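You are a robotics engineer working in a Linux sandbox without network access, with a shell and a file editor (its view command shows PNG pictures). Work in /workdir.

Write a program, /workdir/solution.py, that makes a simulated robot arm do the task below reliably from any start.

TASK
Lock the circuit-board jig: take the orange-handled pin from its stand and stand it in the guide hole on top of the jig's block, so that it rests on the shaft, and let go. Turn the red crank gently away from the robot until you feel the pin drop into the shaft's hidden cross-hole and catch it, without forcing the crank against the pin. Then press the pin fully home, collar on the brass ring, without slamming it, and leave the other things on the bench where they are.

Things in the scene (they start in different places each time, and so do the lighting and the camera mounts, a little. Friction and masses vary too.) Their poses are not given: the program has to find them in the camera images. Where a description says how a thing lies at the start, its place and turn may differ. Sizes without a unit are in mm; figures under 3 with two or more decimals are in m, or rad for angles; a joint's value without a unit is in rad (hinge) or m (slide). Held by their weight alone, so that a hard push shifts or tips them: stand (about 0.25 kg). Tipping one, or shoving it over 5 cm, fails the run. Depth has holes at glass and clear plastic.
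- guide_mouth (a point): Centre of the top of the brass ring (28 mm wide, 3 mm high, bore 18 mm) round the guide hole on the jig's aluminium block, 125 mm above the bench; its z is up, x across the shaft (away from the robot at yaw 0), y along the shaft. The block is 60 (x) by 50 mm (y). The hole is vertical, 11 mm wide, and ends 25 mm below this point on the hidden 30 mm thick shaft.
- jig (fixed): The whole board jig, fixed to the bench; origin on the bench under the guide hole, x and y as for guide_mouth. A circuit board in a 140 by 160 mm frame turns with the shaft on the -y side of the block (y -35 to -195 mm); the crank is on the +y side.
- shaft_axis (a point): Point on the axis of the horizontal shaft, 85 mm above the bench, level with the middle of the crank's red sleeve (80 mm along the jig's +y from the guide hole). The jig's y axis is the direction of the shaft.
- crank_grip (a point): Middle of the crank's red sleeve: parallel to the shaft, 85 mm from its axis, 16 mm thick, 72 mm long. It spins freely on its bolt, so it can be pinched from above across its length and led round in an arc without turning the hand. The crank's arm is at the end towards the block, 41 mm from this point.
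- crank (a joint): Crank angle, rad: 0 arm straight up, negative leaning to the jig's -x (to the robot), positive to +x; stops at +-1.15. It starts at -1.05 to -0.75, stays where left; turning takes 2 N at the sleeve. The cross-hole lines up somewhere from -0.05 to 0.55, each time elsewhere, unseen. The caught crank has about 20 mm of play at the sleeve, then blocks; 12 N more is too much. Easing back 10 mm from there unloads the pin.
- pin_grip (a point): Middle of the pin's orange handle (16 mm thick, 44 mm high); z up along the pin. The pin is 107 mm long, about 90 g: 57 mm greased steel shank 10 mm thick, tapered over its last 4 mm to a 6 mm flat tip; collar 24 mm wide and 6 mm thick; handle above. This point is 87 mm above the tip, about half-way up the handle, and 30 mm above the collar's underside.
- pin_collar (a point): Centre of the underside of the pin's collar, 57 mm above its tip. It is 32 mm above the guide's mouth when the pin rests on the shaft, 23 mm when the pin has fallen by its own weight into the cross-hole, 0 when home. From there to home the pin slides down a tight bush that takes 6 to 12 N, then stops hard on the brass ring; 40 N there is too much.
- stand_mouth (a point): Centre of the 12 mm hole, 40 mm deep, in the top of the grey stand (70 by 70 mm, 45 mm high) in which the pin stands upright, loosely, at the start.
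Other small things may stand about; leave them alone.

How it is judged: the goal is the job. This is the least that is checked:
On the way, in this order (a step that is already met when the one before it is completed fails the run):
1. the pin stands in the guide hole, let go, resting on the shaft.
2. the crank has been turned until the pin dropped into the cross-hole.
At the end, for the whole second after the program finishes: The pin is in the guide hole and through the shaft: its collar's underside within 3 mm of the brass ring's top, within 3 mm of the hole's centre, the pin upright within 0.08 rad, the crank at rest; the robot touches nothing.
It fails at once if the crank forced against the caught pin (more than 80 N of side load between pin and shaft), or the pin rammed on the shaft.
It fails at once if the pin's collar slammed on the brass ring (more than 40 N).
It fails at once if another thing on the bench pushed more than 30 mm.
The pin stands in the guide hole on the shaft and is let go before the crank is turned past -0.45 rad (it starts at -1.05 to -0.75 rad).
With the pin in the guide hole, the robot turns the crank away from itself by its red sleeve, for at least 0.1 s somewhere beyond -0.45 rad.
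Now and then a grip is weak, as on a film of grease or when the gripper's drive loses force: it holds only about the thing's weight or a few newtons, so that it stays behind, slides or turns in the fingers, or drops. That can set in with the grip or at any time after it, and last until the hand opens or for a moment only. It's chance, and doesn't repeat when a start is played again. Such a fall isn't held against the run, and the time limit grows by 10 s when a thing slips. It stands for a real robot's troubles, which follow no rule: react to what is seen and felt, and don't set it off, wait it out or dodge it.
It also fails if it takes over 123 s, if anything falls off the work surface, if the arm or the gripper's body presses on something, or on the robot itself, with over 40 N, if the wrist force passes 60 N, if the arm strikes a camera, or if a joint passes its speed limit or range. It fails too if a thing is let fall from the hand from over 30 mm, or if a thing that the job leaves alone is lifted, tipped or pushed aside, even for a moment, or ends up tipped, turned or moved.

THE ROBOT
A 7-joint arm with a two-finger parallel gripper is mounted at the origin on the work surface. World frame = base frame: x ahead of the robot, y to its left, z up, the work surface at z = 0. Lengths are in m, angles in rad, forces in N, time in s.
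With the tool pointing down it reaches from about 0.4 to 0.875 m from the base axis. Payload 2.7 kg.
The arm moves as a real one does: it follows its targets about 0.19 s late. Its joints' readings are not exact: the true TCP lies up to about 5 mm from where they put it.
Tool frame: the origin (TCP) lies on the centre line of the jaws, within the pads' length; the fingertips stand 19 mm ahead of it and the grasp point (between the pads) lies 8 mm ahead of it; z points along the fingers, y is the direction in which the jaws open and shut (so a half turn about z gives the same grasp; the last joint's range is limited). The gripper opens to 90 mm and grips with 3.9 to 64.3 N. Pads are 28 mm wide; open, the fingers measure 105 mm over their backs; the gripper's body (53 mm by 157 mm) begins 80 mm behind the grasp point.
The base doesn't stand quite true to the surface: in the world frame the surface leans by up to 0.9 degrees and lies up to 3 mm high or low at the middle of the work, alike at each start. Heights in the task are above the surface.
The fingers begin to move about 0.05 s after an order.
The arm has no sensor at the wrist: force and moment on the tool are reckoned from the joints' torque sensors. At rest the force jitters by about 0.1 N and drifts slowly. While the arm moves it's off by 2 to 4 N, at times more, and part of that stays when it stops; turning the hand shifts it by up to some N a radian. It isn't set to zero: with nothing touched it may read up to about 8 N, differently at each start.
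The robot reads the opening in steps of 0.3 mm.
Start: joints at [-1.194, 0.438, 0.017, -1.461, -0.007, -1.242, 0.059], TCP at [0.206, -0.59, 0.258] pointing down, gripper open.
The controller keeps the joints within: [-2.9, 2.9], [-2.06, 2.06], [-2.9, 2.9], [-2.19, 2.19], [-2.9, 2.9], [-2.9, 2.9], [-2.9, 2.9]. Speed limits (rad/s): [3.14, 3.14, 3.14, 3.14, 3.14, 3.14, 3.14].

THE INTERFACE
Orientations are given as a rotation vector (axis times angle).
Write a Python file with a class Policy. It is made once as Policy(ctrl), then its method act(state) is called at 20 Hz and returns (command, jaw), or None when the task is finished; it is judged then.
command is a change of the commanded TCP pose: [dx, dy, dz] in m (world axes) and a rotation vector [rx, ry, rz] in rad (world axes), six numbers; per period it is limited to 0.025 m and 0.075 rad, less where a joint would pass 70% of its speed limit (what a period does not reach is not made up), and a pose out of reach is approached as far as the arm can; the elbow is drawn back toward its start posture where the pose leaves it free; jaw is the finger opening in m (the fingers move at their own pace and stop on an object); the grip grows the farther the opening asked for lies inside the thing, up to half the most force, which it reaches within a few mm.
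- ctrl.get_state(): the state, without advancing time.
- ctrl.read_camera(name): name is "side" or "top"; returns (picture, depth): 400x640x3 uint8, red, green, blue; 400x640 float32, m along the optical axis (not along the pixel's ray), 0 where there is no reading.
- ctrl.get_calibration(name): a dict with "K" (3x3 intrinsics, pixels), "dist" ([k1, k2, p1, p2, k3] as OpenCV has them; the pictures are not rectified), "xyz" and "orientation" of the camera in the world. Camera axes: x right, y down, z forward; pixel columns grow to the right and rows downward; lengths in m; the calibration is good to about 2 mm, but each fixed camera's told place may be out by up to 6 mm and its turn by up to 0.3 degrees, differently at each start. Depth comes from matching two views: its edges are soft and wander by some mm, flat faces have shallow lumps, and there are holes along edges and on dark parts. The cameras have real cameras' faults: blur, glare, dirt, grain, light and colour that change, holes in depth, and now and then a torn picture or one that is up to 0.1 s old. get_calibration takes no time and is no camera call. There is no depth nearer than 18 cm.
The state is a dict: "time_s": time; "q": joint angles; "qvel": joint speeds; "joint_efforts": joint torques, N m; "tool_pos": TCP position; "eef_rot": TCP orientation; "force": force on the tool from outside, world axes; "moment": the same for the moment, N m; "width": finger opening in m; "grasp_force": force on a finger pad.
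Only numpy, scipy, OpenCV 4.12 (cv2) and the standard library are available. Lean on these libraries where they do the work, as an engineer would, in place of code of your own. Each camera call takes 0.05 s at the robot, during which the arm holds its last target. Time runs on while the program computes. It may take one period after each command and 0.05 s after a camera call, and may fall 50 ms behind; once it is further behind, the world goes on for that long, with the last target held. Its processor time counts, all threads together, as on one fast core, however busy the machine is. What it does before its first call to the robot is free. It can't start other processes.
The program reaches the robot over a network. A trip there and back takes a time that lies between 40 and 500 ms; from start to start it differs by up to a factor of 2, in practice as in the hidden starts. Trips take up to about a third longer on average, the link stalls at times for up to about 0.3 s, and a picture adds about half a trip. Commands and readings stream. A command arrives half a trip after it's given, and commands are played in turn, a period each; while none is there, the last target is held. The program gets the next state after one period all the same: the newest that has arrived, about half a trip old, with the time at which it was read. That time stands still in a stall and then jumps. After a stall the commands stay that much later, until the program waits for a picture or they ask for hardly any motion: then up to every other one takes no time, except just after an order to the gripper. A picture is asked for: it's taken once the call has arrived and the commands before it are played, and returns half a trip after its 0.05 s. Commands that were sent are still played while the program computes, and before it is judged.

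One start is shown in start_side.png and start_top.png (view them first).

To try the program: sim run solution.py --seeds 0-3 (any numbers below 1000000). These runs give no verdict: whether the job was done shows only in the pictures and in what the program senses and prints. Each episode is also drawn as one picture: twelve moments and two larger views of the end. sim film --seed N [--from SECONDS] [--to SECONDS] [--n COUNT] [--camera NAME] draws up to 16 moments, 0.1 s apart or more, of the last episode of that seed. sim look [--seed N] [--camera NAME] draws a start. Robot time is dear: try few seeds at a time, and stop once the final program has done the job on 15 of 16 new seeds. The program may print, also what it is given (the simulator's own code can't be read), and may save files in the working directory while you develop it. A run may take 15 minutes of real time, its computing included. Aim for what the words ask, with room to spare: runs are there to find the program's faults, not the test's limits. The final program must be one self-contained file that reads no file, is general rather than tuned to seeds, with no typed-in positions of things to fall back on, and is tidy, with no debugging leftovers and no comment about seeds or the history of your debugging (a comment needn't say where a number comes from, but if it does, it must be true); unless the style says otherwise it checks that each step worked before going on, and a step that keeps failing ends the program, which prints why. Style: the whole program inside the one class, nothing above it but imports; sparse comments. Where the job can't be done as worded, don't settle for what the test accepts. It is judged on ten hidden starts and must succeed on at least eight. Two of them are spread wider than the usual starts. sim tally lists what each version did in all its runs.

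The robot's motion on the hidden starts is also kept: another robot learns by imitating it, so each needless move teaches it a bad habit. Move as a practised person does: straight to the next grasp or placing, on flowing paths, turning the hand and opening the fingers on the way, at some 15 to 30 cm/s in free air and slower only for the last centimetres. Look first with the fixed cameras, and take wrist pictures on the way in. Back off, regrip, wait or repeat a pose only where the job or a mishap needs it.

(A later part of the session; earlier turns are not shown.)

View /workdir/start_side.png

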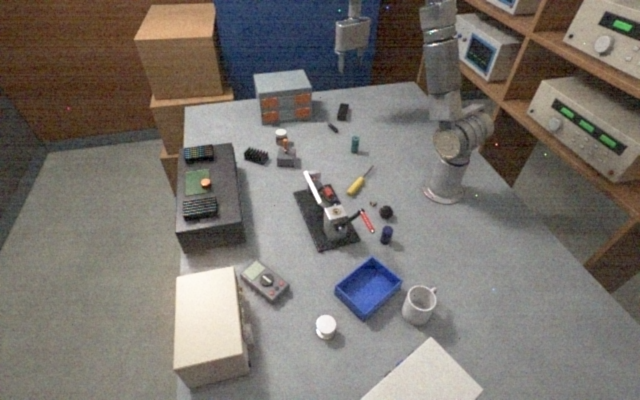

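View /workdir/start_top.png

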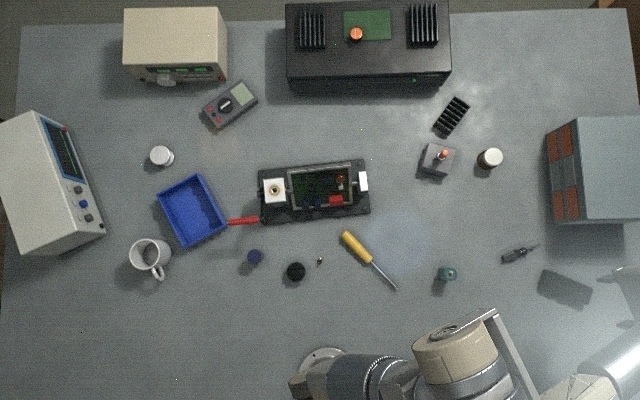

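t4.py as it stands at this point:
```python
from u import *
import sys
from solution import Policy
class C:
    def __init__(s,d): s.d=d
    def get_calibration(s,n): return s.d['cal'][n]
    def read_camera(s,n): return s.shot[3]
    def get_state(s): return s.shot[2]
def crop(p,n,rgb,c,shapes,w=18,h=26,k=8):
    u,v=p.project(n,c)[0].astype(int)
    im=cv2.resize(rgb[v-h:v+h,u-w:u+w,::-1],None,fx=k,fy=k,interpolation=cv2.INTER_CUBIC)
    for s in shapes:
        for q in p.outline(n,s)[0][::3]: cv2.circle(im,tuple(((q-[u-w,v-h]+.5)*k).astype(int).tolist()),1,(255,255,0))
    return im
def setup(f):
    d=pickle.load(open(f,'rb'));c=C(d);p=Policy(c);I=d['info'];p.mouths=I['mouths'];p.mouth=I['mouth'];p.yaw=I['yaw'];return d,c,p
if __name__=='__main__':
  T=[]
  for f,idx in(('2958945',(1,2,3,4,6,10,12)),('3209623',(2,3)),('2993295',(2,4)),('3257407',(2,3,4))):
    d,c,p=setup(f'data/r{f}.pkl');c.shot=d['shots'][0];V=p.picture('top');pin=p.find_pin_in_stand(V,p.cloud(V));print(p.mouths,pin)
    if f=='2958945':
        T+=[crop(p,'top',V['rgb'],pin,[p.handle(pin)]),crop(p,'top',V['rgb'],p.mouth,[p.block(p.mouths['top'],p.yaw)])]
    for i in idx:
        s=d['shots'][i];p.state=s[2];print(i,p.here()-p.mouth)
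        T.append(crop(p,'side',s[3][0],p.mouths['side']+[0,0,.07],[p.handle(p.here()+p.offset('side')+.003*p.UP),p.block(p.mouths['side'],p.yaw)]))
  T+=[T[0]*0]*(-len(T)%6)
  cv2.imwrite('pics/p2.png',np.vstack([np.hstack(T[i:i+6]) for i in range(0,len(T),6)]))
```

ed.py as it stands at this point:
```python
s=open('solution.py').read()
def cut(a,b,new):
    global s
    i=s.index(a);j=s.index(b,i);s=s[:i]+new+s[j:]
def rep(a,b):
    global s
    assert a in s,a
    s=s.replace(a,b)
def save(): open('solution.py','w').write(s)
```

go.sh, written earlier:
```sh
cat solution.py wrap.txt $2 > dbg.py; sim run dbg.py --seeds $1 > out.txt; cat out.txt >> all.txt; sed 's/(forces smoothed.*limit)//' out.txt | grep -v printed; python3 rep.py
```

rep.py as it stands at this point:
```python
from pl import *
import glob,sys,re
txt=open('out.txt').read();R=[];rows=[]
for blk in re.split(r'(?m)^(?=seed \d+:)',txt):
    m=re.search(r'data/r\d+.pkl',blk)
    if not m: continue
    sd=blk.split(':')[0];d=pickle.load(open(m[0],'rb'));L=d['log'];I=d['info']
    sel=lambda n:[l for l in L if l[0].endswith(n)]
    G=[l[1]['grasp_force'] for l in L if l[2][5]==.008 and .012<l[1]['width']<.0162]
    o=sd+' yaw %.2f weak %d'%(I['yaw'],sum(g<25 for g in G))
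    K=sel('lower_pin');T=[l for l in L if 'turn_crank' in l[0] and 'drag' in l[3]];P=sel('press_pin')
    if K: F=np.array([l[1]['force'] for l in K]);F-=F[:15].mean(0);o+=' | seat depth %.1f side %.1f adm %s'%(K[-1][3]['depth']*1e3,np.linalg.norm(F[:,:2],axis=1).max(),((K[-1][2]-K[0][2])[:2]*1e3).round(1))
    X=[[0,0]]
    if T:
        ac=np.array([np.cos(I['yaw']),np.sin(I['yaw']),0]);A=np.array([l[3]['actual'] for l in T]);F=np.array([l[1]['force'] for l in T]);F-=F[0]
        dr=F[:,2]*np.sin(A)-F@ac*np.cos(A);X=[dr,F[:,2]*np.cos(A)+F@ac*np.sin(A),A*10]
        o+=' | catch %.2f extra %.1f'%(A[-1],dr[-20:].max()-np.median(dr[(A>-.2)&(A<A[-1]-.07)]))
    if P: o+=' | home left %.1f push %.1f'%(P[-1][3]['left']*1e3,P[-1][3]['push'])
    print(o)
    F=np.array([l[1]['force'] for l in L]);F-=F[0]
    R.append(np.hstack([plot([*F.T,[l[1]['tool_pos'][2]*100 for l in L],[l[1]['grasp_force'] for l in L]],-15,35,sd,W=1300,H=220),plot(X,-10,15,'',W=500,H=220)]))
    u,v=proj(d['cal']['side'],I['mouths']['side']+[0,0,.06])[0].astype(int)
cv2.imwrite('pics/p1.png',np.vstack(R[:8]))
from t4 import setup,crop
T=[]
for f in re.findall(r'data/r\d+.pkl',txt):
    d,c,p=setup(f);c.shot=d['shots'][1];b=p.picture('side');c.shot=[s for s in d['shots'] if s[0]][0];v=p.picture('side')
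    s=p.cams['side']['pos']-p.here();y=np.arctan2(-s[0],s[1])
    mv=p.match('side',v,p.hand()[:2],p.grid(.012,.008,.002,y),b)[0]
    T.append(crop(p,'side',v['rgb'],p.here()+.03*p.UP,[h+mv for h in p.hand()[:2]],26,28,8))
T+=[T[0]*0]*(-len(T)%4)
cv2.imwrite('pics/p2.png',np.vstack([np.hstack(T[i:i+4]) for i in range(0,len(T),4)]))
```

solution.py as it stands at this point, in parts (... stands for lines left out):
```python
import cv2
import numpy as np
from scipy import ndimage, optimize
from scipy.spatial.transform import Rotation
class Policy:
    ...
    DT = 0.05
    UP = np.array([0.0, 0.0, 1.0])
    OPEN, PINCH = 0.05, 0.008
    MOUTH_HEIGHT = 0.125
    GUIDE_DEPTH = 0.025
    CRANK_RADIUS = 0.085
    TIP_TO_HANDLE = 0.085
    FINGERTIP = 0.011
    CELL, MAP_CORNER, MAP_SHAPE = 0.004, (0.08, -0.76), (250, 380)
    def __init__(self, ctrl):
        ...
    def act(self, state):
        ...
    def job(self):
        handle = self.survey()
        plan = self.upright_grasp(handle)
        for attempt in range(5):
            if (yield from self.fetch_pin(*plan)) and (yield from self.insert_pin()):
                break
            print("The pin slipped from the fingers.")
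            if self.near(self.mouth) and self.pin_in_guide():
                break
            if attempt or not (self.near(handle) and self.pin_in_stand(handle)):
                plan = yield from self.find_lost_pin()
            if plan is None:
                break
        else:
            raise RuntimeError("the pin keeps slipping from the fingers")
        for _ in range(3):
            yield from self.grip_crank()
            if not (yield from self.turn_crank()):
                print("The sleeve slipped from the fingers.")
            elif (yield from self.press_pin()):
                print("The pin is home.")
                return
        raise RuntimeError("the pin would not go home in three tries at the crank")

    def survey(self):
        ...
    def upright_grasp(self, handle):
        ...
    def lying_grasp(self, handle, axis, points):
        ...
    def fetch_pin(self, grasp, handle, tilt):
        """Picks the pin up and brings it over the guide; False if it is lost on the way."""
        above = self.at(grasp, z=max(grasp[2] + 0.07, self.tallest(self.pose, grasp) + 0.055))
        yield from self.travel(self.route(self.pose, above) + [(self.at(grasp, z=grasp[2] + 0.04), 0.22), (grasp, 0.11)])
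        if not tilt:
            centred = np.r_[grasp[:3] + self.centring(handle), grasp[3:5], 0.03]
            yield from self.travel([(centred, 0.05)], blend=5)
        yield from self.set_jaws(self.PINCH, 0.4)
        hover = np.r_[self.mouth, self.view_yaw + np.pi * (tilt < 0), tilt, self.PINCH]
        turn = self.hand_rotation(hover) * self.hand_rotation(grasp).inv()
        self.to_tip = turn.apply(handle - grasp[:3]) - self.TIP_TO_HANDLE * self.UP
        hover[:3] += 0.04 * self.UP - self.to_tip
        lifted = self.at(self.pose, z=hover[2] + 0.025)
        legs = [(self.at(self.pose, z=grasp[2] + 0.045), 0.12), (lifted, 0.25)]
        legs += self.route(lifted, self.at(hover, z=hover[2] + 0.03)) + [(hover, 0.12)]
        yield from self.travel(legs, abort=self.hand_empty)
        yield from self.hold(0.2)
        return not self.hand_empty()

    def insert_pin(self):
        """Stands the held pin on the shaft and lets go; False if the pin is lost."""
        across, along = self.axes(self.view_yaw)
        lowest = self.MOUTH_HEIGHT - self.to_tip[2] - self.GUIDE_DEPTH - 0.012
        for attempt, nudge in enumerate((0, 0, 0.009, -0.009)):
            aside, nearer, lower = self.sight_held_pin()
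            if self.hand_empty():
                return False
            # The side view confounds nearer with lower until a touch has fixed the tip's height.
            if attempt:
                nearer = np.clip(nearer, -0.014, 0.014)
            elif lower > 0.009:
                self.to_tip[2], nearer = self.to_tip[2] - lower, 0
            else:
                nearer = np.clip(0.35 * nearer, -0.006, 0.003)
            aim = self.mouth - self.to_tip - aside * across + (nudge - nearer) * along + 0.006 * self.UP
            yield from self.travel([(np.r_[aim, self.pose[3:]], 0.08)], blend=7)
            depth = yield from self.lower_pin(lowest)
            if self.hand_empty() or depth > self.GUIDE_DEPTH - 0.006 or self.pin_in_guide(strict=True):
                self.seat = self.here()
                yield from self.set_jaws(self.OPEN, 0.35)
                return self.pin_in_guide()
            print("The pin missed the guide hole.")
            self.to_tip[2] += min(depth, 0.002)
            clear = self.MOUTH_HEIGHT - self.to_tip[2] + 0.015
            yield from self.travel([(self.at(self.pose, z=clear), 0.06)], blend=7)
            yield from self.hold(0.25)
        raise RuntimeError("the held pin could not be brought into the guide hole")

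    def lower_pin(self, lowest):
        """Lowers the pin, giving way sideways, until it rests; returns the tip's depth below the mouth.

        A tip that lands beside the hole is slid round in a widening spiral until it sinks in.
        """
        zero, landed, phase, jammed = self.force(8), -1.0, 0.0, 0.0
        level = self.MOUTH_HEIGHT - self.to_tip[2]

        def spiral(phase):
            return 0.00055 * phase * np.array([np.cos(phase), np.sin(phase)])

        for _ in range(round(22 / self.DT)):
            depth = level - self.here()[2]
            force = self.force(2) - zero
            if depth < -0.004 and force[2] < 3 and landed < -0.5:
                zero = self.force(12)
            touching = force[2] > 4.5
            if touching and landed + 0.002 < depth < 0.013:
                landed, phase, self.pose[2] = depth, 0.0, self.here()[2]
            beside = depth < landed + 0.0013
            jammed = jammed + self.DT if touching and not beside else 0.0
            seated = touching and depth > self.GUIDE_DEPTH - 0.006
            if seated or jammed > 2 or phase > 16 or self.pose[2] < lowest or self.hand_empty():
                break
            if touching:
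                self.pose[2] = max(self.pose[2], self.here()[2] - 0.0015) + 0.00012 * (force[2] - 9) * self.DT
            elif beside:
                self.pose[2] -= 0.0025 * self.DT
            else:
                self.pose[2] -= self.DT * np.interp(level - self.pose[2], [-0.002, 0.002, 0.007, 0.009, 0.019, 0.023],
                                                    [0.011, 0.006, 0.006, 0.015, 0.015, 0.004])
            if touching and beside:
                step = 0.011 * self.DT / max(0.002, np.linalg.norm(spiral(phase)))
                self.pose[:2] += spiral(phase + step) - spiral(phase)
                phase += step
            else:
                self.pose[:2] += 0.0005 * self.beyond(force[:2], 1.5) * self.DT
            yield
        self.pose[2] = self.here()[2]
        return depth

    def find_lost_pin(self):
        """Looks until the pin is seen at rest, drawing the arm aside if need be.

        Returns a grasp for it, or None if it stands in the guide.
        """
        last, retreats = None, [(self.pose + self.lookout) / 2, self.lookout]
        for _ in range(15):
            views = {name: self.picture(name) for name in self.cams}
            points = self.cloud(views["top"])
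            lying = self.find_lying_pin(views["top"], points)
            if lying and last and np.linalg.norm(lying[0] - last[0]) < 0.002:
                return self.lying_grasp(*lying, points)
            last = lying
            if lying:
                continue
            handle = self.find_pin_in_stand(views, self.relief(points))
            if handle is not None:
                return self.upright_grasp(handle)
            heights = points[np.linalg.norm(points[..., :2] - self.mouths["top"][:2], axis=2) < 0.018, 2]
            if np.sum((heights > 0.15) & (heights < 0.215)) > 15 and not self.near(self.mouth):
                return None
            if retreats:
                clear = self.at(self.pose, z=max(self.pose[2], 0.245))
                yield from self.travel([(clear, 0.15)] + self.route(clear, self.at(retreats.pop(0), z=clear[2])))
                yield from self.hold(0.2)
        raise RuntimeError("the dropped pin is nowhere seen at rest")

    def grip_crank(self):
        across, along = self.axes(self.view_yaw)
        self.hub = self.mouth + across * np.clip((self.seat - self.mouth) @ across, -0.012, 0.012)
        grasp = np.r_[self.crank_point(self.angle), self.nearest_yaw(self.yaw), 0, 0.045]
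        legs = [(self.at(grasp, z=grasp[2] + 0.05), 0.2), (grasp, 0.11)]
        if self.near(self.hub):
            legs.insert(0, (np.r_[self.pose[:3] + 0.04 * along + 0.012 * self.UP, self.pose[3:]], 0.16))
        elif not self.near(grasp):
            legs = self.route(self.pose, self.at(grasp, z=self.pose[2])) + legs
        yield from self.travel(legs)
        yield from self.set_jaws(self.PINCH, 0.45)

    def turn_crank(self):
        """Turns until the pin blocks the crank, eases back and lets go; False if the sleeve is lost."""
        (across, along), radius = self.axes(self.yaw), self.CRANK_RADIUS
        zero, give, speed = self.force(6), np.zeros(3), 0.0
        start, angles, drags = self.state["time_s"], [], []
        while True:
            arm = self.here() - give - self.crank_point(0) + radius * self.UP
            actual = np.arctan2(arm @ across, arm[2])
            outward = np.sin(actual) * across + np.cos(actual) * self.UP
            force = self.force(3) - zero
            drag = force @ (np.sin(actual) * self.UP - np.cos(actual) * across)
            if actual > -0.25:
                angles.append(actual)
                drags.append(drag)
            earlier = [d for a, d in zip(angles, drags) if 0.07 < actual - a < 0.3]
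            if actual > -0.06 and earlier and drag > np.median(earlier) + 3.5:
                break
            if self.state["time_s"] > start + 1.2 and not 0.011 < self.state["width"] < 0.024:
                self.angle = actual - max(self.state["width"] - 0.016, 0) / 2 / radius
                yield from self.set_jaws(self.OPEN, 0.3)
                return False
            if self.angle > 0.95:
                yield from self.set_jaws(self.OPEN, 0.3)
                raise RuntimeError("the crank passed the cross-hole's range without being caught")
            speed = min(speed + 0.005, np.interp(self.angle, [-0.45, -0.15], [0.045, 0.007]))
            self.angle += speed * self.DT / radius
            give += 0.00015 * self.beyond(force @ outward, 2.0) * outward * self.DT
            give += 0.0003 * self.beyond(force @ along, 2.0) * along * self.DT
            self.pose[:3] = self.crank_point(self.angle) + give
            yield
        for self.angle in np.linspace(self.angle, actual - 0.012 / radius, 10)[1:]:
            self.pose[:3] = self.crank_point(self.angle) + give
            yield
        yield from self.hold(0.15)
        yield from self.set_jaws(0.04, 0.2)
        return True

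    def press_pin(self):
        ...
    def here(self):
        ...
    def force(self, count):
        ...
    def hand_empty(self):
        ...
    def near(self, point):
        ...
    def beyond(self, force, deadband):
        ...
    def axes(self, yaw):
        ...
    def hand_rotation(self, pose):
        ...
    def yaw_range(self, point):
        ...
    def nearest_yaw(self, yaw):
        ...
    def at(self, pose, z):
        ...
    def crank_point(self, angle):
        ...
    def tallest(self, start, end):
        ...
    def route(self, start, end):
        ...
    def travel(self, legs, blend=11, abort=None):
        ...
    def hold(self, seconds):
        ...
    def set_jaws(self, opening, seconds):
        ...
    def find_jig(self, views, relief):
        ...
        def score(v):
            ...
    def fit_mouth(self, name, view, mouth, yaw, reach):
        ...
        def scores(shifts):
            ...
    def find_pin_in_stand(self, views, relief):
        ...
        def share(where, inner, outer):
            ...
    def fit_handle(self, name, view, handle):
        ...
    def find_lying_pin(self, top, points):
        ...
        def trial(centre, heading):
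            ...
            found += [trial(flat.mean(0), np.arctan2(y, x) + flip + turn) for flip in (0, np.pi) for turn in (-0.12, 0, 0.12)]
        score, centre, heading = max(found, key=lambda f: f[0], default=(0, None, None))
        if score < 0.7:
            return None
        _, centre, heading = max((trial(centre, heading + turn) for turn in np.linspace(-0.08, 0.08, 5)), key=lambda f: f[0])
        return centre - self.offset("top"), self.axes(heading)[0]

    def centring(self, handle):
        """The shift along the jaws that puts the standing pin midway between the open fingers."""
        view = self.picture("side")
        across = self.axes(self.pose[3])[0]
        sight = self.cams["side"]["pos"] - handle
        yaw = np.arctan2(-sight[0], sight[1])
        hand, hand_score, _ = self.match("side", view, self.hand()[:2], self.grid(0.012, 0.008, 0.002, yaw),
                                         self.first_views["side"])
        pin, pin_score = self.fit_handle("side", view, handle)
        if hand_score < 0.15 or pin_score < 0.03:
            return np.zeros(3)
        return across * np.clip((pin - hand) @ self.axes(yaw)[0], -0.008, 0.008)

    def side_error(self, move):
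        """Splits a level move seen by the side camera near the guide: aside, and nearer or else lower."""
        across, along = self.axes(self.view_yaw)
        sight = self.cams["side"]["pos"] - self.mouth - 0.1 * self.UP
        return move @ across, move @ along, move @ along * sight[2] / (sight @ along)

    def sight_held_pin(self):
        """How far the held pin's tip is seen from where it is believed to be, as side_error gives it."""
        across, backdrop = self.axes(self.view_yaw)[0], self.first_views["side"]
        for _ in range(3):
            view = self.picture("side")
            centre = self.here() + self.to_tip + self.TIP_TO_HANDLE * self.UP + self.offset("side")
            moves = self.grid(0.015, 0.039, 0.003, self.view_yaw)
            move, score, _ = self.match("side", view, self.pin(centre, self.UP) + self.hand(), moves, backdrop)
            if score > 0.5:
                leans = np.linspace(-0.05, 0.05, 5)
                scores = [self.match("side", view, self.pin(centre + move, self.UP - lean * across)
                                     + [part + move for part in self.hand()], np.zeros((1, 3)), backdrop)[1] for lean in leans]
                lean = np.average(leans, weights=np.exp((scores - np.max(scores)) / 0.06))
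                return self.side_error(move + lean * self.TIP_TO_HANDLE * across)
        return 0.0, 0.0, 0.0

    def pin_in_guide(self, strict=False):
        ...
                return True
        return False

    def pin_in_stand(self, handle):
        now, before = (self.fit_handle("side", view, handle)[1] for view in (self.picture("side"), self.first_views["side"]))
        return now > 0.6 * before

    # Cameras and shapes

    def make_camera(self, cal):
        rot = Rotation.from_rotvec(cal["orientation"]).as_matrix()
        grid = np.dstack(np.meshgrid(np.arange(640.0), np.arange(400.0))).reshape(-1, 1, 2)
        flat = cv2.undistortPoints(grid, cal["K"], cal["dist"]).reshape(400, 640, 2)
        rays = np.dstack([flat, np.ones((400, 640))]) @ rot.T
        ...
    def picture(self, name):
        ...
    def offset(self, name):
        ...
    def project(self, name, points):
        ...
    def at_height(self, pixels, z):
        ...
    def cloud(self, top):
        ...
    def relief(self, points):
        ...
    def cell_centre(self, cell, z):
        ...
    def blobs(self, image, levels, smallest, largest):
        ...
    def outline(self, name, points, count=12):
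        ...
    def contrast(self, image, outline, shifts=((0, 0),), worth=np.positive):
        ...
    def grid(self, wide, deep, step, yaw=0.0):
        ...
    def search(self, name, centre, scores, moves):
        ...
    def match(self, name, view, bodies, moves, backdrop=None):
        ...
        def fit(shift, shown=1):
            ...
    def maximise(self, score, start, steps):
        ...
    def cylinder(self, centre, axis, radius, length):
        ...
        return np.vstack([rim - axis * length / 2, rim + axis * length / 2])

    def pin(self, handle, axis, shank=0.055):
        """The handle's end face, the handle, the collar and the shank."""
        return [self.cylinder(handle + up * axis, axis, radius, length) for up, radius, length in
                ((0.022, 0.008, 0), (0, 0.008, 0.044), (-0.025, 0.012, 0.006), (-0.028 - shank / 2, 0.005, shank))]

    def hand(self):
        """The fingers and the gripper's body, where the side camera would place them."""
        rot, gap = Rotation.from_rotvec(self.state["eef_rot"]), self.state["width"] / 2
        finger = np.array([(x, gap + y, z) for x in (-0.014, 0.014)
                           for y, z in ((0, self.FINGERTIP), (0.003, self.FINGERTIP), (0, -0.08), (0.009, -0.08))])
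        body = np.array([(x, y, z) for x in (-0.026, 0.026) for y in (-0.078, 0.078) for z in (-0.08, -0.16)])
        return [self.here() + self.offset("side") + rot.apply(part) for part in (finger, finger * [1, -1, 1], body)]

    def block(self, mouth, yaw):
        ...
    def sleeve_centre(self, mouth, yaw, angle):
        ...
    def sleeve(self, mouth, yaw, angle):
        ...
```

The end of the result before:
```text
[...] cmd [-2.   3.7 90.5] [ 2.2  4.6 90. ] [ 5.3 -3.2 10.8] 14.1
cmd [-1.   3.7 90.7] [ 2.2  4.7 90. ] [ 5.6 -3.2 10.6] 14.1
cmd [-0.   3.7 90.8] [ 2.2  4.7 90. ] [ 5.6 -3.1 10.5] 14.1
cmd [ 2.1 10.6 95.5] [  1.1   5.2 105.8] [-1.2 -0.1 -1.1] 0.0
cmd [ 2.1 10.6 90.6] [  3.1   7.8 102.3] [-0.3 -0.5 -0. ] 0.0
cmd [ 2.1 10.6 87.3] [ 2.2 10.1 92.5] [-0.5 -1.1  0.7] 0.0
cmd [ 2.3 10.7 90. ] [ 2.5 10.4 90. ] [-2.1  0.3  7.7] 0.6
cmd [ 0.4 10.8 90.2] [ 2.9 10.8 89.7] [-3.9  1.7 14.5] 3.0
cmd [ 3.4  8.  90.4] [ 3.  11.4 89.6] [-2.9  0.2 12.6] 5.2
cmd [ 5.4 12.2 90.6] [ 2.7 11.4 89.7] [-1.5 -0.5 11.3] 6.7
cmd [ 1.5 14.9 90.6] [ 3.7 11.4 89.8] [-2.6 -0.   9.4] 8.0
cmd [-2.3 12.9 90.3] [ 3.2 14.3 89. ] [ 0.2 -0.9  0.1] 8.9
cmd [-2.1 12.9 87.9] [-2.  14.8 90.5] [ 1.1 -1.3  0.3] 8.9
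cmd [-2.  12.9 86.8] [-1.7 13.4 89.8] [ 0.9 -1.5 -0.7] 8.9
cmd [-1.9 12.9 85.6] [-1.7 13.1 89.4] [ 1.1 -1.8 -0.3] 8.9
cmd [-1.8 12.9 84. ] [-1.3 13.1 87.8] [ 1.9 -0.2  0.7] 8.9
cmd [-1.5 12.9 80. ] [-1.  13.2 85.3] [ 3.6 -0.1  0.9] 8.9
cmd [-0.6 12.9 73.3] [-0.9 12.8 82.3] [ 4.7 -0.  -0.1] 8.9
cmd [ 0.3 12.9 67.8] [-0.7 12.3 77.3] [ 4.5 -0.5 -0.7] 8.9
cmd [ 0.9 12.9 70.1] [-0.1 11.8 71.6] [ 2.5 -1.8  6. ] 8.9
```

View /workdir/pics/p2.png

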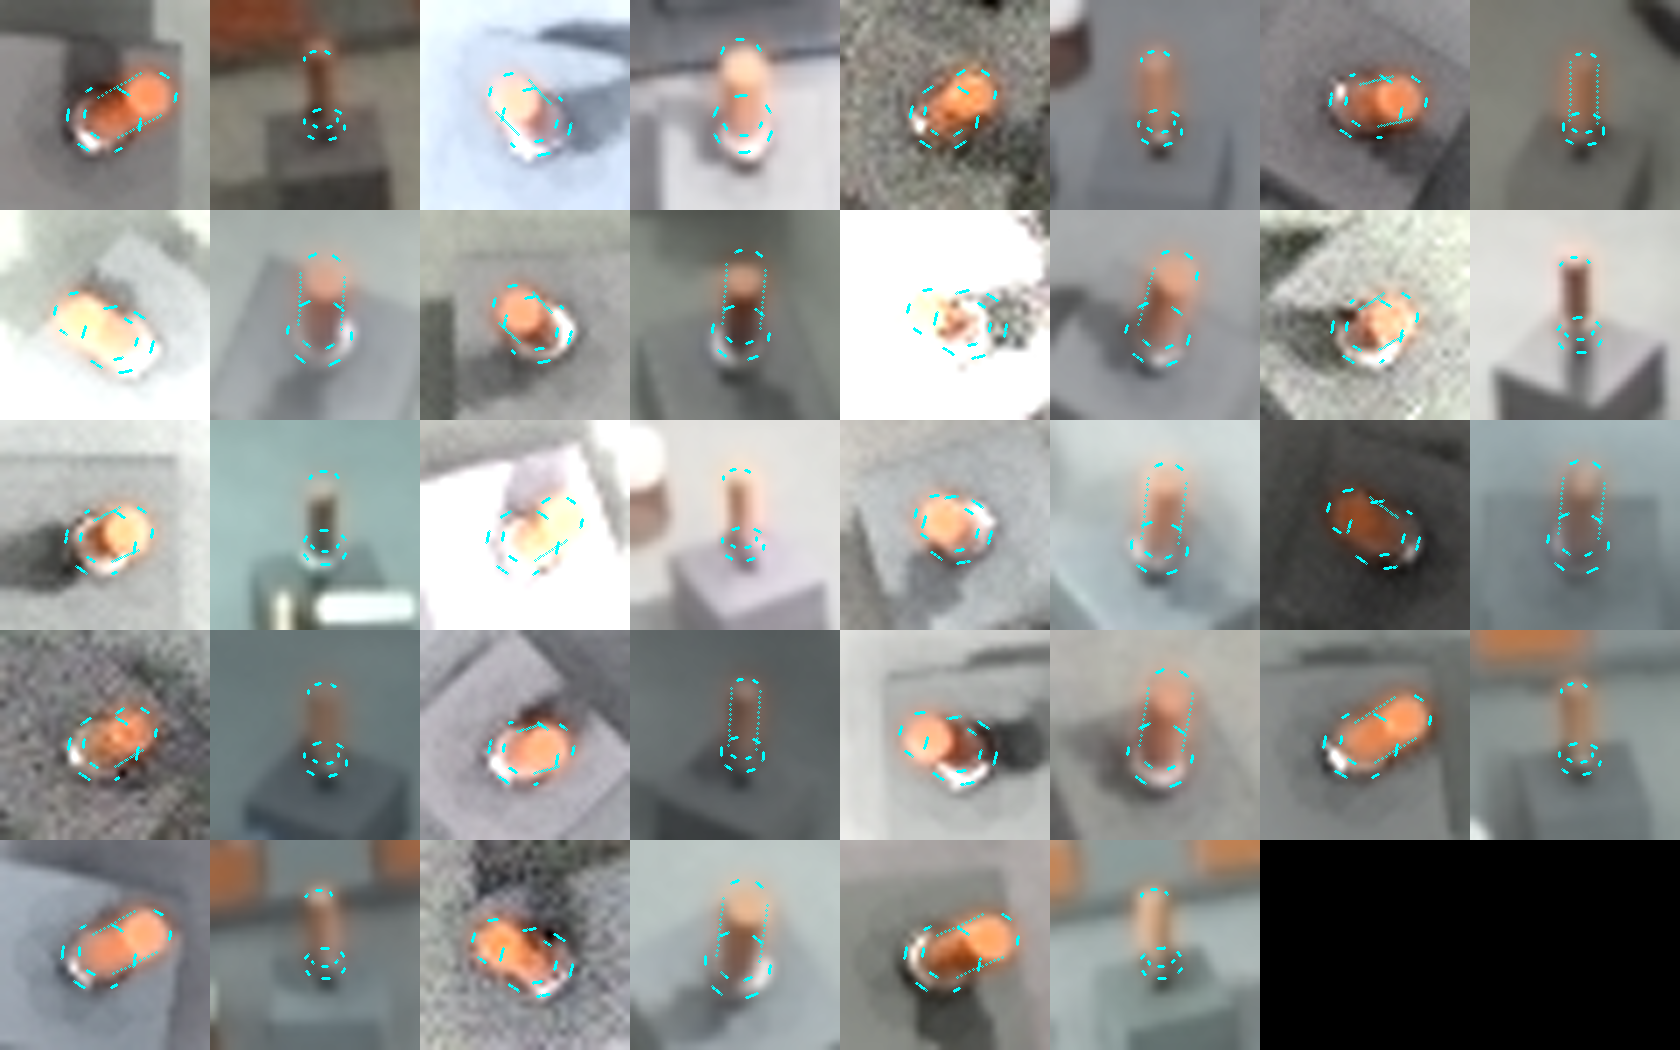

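```bash
cd /workdir; cat > t10.py <<'E'
from t4 import *
import glob
T=[]
for f in(2958945,2963792,3270515,3096261):
    d,c,p=setup(f'data/r{f}.pkl');V={};U=p.UP
    for c.shot in d['shots'][:2]: V[c.shot[1]]=p.picture(c.shot[1])
    pin=p.find_pin_in_stand(V,p.relief(p.cloud(V['top'])))
    c.shot=[s for s in d['shots'] if s[0]][0];v=p.picture('side');ac=p.axes(d['log'][c.shot[0]][2][3])[0]
    rot=Rot.from_rotvec(p.state['eef_rot']);g=p.state['width']/2
    fg=np.array([(x,g+y,z) for x in(-.012,.012) for y,z in((0,.008),(.005,.008),(0,-.03),(.007,-.03))])
    Fs=[p.here()+p.offset('side')+rot.apply(fg*[1,s,1]) for s in(1,-1)]
    xs=np.arange(-.012,.0121,.0005);sh=p.project('side',pin+xs[:,None]*ac)-p.project('side',pin)
    S=[p.contrast(-np.log(v['light']+.05),p.outline('side',F),sh) for F in Fs];x=xs[np.argmax(S[0]+S[1])]
    s=p.cams['side']['pos']-pin;a2=p.axes(np.arctan2(-s[0],s[1]))[0]
    print(f,'unsettled',(p.here()-pin)*1e3,'each',[(xs[np.argmax(q)].round(4),q.max().round(2)) for q in S],'both %.4f'%x,'pin',[round(p.fit_handle('side',w,pin)[0]@a2,4) for w in(v,V['side'])])
    T.append(crop(p,'side',v['rgb'],p.here()+.03*U,[F+x*ac for F in Fs],26,28,8))
cv2.imwrite('pics/p2.png',np.hstack(T))
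from scipy.optimize import least_squares
for f in sorted(glob.glob('data/r*.pkl')):
    d,c,p=setup(f);L=[l for l in d['log'] if l[0]=='turn_crank'];ac=p.axes(p.yaw)[0]
    if not L: continue
    X=np.array([[(l[1]['tool_pos']-p.mouth)@ac,l[1]['tool_pos'][2]-.006-.085] for l in L])*1e3;F=np.array([[l[1]['force']@ac,l[1]['force'][2]] for l in L]);F-=F[0]
    n=X/np.linalg.norm(X,axis=1)[:,None];fr=(F*n).sum(1);w=np.r_[np.linalg.norm(np.diff(X,axis=0),axis=1),0]**.5
    r=least_squares(lambda v:w*(np.linalg.norm(X-v,axis=1)-85+fr*.06),[0,0]).x
    c0=np.array([(L[0][2][:3]-p.mouth)@ac,L[0][2][2]+.002-.085])*1e3;a0=-np.arccos(c0[1]/85)
    print(f,'a0 %.2f'%a0,'used hub x %.1f'%(c0[0]-85*np.sin(a0)),'fit',r.round(1),'radial %.0f %.0f'%(fr.min(),fr.max()))
E
OMP_NUM_THREADS=1 python3 t10.py
```

View /workdir/pics/p2.png

```text
2958945 unsettled [ 0.2309 -0.5738 -1.43  ] each [(np.float64(-0.0055), np.float64(0.14)), (np.float64(-0.006), np.float64(0.08))] both -0.0055 pin [np.float64(-0.0016), np.float64(-0.0014)]
2963792 unsettled [ 0.5383 -1.0617 -1.2467] each [(np.float64(-0.007), np.float64(0.16)), (np.float64(-0.005), np.float64(0.16))] both -0.0060 pin [np.float64(-0.0026), np.float64(-0.0024)]
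3270515 unsettled [ 0.0269 -1.0463 -1.9852] each [(np.float64(-0.008), np.float64(0.17)), (np.float64(-0.012), np.float64(0.02))] both -0.0100 pin [np.float64(-0.0032), np.float64(-0.0028)]
3096261 unsettled [-0.0714 -0.8341 -1.1927] each [(np.float64(0.0005), np.float64(0.16)), (np.float64(0.002), np.float64(0.18))] both 0.0015 pin [np.float64(-0.0002), np.float64(-0.0002)]
data/r2958945.pkl a0 -0.88 used hub x -1.5 fit [0.4 7.5] radial 0 36
data/r2963792.pkl a0 -0.75 used hub x 3.3 fit [4.2 2.6] radial -3 12
data/r2993295.pkl a0 -0.79 used hub x -2.8 fit [-4.8  0.1] radial -4 9
data/r2998865.pkl a0 -0.83 used hub x -0.6 fit [-0.3  2. ] radial -1 7
data/r3086116.pkl a0 -0.77 used hub x 0.7 fit [0.1 1.1] radial -10 7
data/r3096261.pkl a0 -0.95 used hub x 1.8 fit [0.4 0.5] radial -14 7
data/r3201558.pkl a0 -0.94 used hub x 0.1 fit [0.4 3.3] radial -3 13
data/r3209623.pkl a0 -0.74 used hub x -0.3 fit [2.4 3.3] radial -6 8
data/r3232404.pkl a0 -0.81 used hub x -0.6 fit [0.3 2.7] radial 0 9
data/r3257407.pkl a0 -0.92 used hub x 1.3 fit [3.2 3.3] radial -7 6
data/r3270515.pkl a0 -0.98 used hub x 2.3 fit [6.1 5.6] radial -9 20
```

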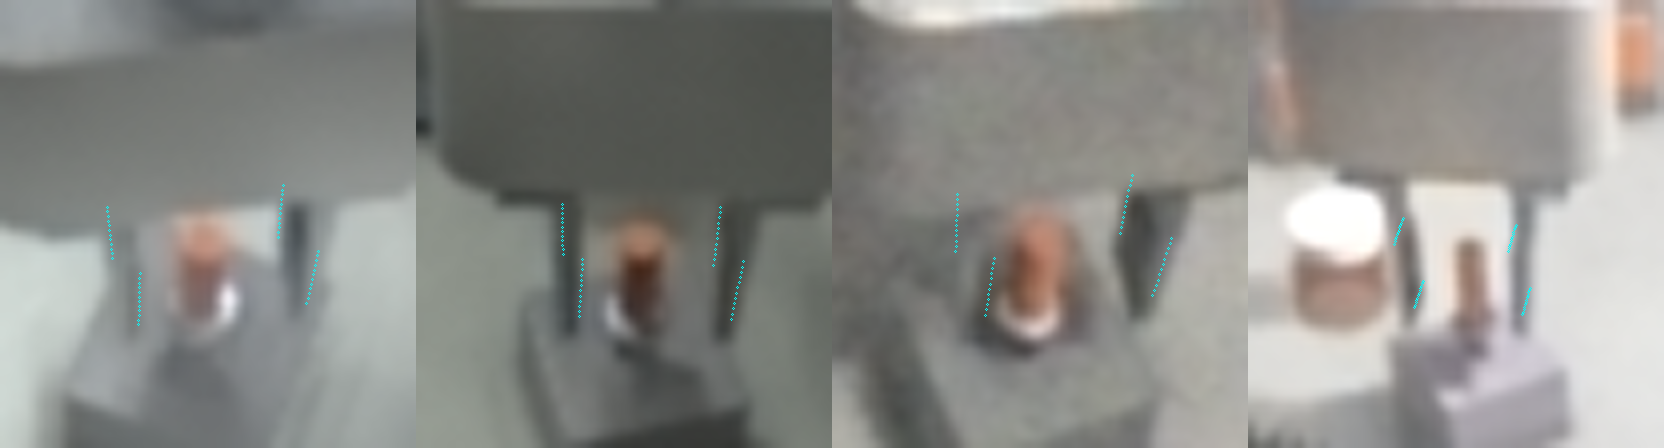

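```bash
cd /workdir; python3 - <<'E'
from ed import *
cut("        yield from self.travel(self.route(self.pose, above)","        hover = np.r_",'''        legs = self.route(self.pose, above) + [(self.at(grasp, z=grasp[2] + 0.025), 0.2)]
        if not tilt:
            # Closing off-centre would rock the stand and leave the pin askew in the fingers.
            yield from self.travel(legs)
            yield from self.hold(0.15)
            shift = self.centring(handle)
            legs, grasp, handle = [], np.r_[grasp[:3] + shift, grasp[3:5], 0.036], handle + shift
        yield from self.travel(legs + [(grasp, 0.07)], blend=9)
        yield from self.set_jaws(self.PINCH, 0.45)
''')
cut("    def insert_pin","    def find_lost_pin",'''    def insert_pin(self):
        """Stands the held pin on the shaft and lets go; False if the pin is lost."""
        axes = np.array(self.axes(self.view_yaw))
        aside, nearer, lower = self.sight_held_pin()
        # The side view confounds nearer with lower: a large error is taken for a slide in the fingers.
        slid, nearer = (lower, 0) if lower > 0.009 else (0, np.clip(0.35 * nearer, -0.005, 0.0025))
        aim = self.mouth - self.to_tip - (aside, nearer) @ axes
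        yield from self.travel([(np.r_[aim + (slid + 0.006) * self.UP, self.pose[3:]], 0.08)], blend=7)
        self.zero, misses = self.force(8), []
        while len(misses) < 16:
            depth, place = yield from self.lower_pin(aim[2], slid)
            # A pin pushed up in a weak grip can seem 12 mm deep while it stands beside the hole.
            doubtful = depth > 0.006 or slid or len(misses) == 3
            if self.hand_empty() or depth > 0.016 or (doubtful and self.pin_in_guide(strict=True)):
                self.seat = self.here()
                yield from self.set_jaws(self.OPEN, 0.35)
                return self.pin_in_guide()
            print("The pin landed beside the guide hole.")
            misses.append((*(axes @ (place - aim)), depth))
            clear = self.at(self.pose, z=self.pose[2] + 0.008)
            target = np.r_[(aim + self.likeliest_hole(misses) @ axes)[:2], clear[2] - 0.002, clear[3:]]
            yield from self.travel([(clear, 0.05), (target, 0.03)], blend=5)
            for _ in range(30):
                if self.here()[2] > clear[2] - 0.005:
                    break
                yield
        raise RuntimeError("the held pin could not be brought into the guide hole")

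    def lower_pin(self, level, slid):
        """Lowers the pin, giving way sideways, until it rests; returns the depth below level and where it touched."""
        place, blocked = self.here(), 0.0
        for _ in range(round(15 / self.DT)):
            depth = level - self.here()[2]
            force = self.force(2) - self.zero
            if force[2] > 4.5:
                blocked += self.DT
                if blocked > 1.5 or not 0.005 < depth < self.GUIDE_DEPTH - 0.006 - slid:
                    break
                self.pose[2] = max(self.pose[2], self.here()[2] - 0.0005)
            else:
                place = self.here()
                self.pose[2] -= self.DT * np.interp(level + slid - self.pose[2], [-0.002, 0.002, 0.007, 0.009, 0.019, 0.023],
                                                    [0.011, 0.006, 0.006, 0.013, 0.013, 0.004])
            if self.pose[2] < level - self.GUIDE_DEPTH - 0.012 or self.hand_empty():
                break
            if depth + slid > 0.003:
                self.pose[:2] += 0.0005 * self.beyond(force[:2], 1.5) * self.DT
            elif depth + slid < -0.002 and np.ptp(self.forces[-12:], axis=0)[2] < 3.5:
                self.zero = self.force(12)
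            yield
        self.pose[2] = self.here()[2]
        return depth, place

    def likeliest_hole(self, misses):
        """Best place to try next, from where and how deep the tip has landed; reckoned in mm."""
        bias, x, y = np.meshgrid(np.arange(-30, 10, 0.5), np.arange(-12, 13), np.arange(-20, 21), indexing="ij", sparse=True)
        belief = (1 + (bias - 0.6) ** 2 / 2) ** -1 * (1 + x ** 2 / 13) ** -2.5 * (1 + y ** 2 / 36) ** -2
        for at_x, at_y, depth in 1000 * np.array(misses):
            radius = np.hypot(x - at_x, y - at_y)
            ground = np.where((radius > 6) & (radius < 17), 0, 3)
            chance = (np.exp(-(depth - bias - ground) ** 2) + 0.1) * np.where(radius < 2.6, 0.02, 1)
            belief = belief * ndimage.gaussian_filter(chance, (0, 0.8, 0.8))
        belief = ndimage.gaussian_filter(belief.sum(0), 1.4)
        i, j = np.unravel_index(np.argmax(belief), belief.shape)
        return np.array([x.flat[i], y.flat[j]]) / 1000

''')
cut("        elif not self.near(grasp):","    def turn_crank",'''        else:
            clear = self.at(self.pose, z=max(self.pose[2], 0.21))
            legs = [(clear, 0.16)] + self.route(clear, self.at(grasp, z=clear[2])) + legs[1:]
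        yield from self.travel(legs)
        yield from self.set_jaws(0.017, 0.35)

''')
rep('''                self.angle = actual - max(self.state["width"] - 0.016, 0) / 2 / radius
                yield from self.set_jaws(self.OPEN, 0.3)
''','''                yield from self.set_jaws(self.OPEN, 0.3)
                self.angle = self.sight_crank()
''')
rep('''            self.angle += speed * self.DT / radius
''','''            self.angle += speed * self.DT / radius
            # On the steep start of the arc a loose pinch lets the sleeve find its place on the pads.
            self.pose[5] = np.interp(self.angle, [-0.35, -0.2], [0.017, self.PINCH])
''')
cut("    def centring","    def side_error",'''    def centring(self, handle):
        """The shift along the jaws that puts the standing pin midway between the open fingers."""
        view, across = self.picture("side"), self.axes(self.pose[3])[0]
        moves = np.arange(-0.014, 0.0141, 0.0005)[:, None] * across
        shifts = self.project("side", handle + moves) - self.project("side", handle)
        dark = -np.log(view["light"] + 0.05)
        scores = sum(self.contrast(dark, self.outline("side", finger), shifts).clip(0) ** 2 for finger in self.hand(0.03)[:2])
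        pin, score = self.fit_handle("side", view, handle)
        if scores.max() < 0.07 ** 2 or score < 0.03:
            return np.zeros(3)
        aside = np.cross(self.cams["side"]["pos"] - handle, self.UP)
        gap = handle + pin - self.here() - moves[np.argmax(scores)]
        return across * np.clip(gap @ aside / np.linalg.norm(aside), -0.008, 0.008)

''')
cut("        across, backdrop = self.axes(self.view_yaw)[0]","        return 0.0, 0.0, 0.0",'''        for _ in range(3):
            view = self.picture("side")
            centre = self.here() + self.to_tip + self.TIP_TO_HANDLE * self.UP + self.offset("side")
            move, score, _ = self.match("side", view, self.pin(centre, self.UP) + self.hand(),
                                        self.grid(0.015, 0.039, 0.003, self.view_yaw), self.first_views["side"])
            if score > 0.5:
                return self.side_error(move)
''')
rep("How far the held pin's tip is seen","How far the held pin is seen")
rep("    # Cameras and shapes",'''    def sight_crank(self):
        red = self.picture("side")["red"]
        return max(np.arange(-1.15, 1.15, 0.02),
                   key=lambda a: self.contrast(red, self.outline("side", self.sleeve(self.mouths["side"], self.yaw, a)))[0])

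    # Cameras and shapes''')
rep("def hand(self):","def hand(self, length=0.08):")
rep('''        finger = np.array([(x, gap + y, z) for x in (-0.014, 0.014)
                           for y, z in ((0, self.FINGERTIP), (0.003, self.FINGERTIP), (0, -0.08), (0.009, -0.08))])''','''        profile = (0, self.FINGERTIP), (0.004, self.FINGERTIP), (0, -length), (0.005 + 0.055 * length, -length)
        finger = np.array([(x, gap + y, z) for x in (-0.013, 0.013) for y, z in profile])''')
save()
r=open('rep.py').read()
r=r[:r.index("    s=p.cams['side']")]+'''    ac=p.axes(d['log'][c.shot[0]][2][3])[0];mv=np.arange(-.014,.0141,.0005)[:,None]*ac;sh=p.project('side',p.here()+mv)-p.project('side',p.here())
    mv=mv[np.argmax(sum(p.contrast(-np.log(v['light']+.05),p.outline('side',h),sh).clip(0)**2 for h in p.hand(.03)[:2]))]
    t=[crop(p,'side',v['rgb'],p.here(),[h+mv for h in p.hand(.03)[:2]],22,28,5)]
    for s in [s for s in d['shots'] if s[0] and s[1]=='side'][-2:]: t.append(crop(p,'side',s[3][0],p.mouths['side']+.07*p.UP,[p.cylinder(p.mouths['side'],p.UP,.014,0)],12,28,5))
    T.append(np.hstack(t))
T+=[T[0]*0]*(-len(T)%4)
cv2.imwrite('pics/p2.png',np.vstack([np.hstack(T[i:i+4]) for i in range(0,len(T),4)]))
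'''
r=r.replace("side %.1f adm %s'%(K[-1][3]['depth']*1e3,np.linalg.norm(F[:,:2],axis=1).max(),","side %s adm %s'%(K[-1][3]['depth']*1e3,F[-35:-15,:2].mean(0).round(1),")
open('rep.py','w').write(r)
E
rm pics/p?.png; bash go.sh 11,17,19,20,21,22
```

View /workdir/pics/p2.png

View /workdir/pics/p1.png

```text
seed 11: ran (44.87 s, 0.53 s of it while the program computed)
  peaks : {'wrist_N': 21.15, 'joint_speed': 0.24}
    centring [ 3.2 -0.5] | t12.4 [-0.   1.7] 2.17 30 | held [-0.3  1.6  1.3] | t18.4 [ 2.  -1.8] 2.24 37 | The pin is home.
    data/r2958945.pkl
seed 17: ran (39.35 s, 0.52 s of it while the program computed)
  peaks : {'wrist_N': 21.21, 'joint_speed': 0.24}
    centring [ 5.4 -0.7] | t12.1 [-2.9  3.8] 1.81 38 | held [-3.4  3.4  3. ] | t18.0 [-1.1 -1.7] 2.21 77 | The pin is home.
    data/r3270515.pkl
seed 19: ran (39.72 s, 0.53 s of it while the program computed)
  peaks : {'wrist_N': 23.6, 'joint_speed': 0.26}
    centring [-2.7  0.7] | t11.0 [5.3 2.8] 2.93 21 | held [4.4 4.1 3.3] | t17.1 [ 0.6 -4.3] 1.79 30 | The pin is home.
    data/r3225657.pkl
seed 20: ran (41.52 s, 0.52 s of it while the program computed)
  peaks : {'wrist_N': 23.29, 'joint_speed': 0.26}
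    centring [ 0.3 -0. ] | t10.4 [4.3 2.8] 1.97 20 | held [3.9 3.4 2.6] | t16.0 [ 3.1 -3.4] 2.00 34 | The pin is home.
    data/r3213295.pkl
seed 21: ran (43.71 s, 0.5 s of it while the program computed)
  peaks : {'wrist_N': 22.29, 'joint_speed': 0.24}
    centring [-0.  0.] | t12.1 [1.7 5.6] 1.36 10 | held [1.1 5.8 4.9] | The pin landed beside the guide hole.
    t21.1 [2.  1.3] 1.53 34 | The pin is home.
    data/r3208806.pkl
seed 22: ran (42.15 s, 0.49 s of it while the program computed)
  peaks : {'wrist_N': 24.34, 'joint_speed': 0.25}
    centring [ 2.1 -0.5] | t12.1 [-0.9  1.1] 2.69 45 | held [-1.2  0.9  0.8] | The pin landed beside the guide hole.
    t20.3 [ 2.2 -1.8] 1.89 62 | The pin is home.
    data/r2936092.pkl
seed 11 drawn, picture: /workdir/pics/film_38_11.png
seed 17 drawn, picture: /workdir/pics/film_38_17.png
seed 19 drawn, picture: /workdir/pics/film_38_19.png
seed 20 drawn, picture: /workdir/pics/film_38_20.png
seed 21 drawn, picture: /workdir/pics/film_38_21.png
seed 22 drawn, picture: /workdir/pics/film_38_22.png
6 run
seed 11 yaw 0.26 weak 0 | seat depth 23.2 side [-1.3  2.9] adm [-0.6  1.7] | catch 0.73 extra 5.2 | home left 4.1 push 18.6
seed 17 yaw -0.04 weak 2 | seat depth 22.6 side [0. 4.] adm [0.  2.5] | catch 0.24 extra 6.1 | home left 4.0 push 17.9
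seed 19 yaw -0.20 weak 0 | seat depth 23.7 side [-2.3  0.4] adm [-0.7  0. ] | catch 0.47 extra 5.9 | home left 3.1 push 16.4
seed 20 yaw 0.02 weak 0 | seat depth 22.5 side [-1.4  0.9] adm [-0.2  0. ] | catch 0.67 extra 5.2 | home left 3.8 push 15.9
seed 21 yaw -0.19 weak 2 | seat depth 23.8 side [1.6 3.4] adm [0.7 4.9] | catch 0.36 extra 5.7 | home left 4.0 push 18.0
seed 22 yaw 0.08 weak 1 | seat depth 22.8 side [0.9 0.6] adm [1.1 4.4] | catch 0.36 extra 5.9 | home left 3.3 push 18.7
```

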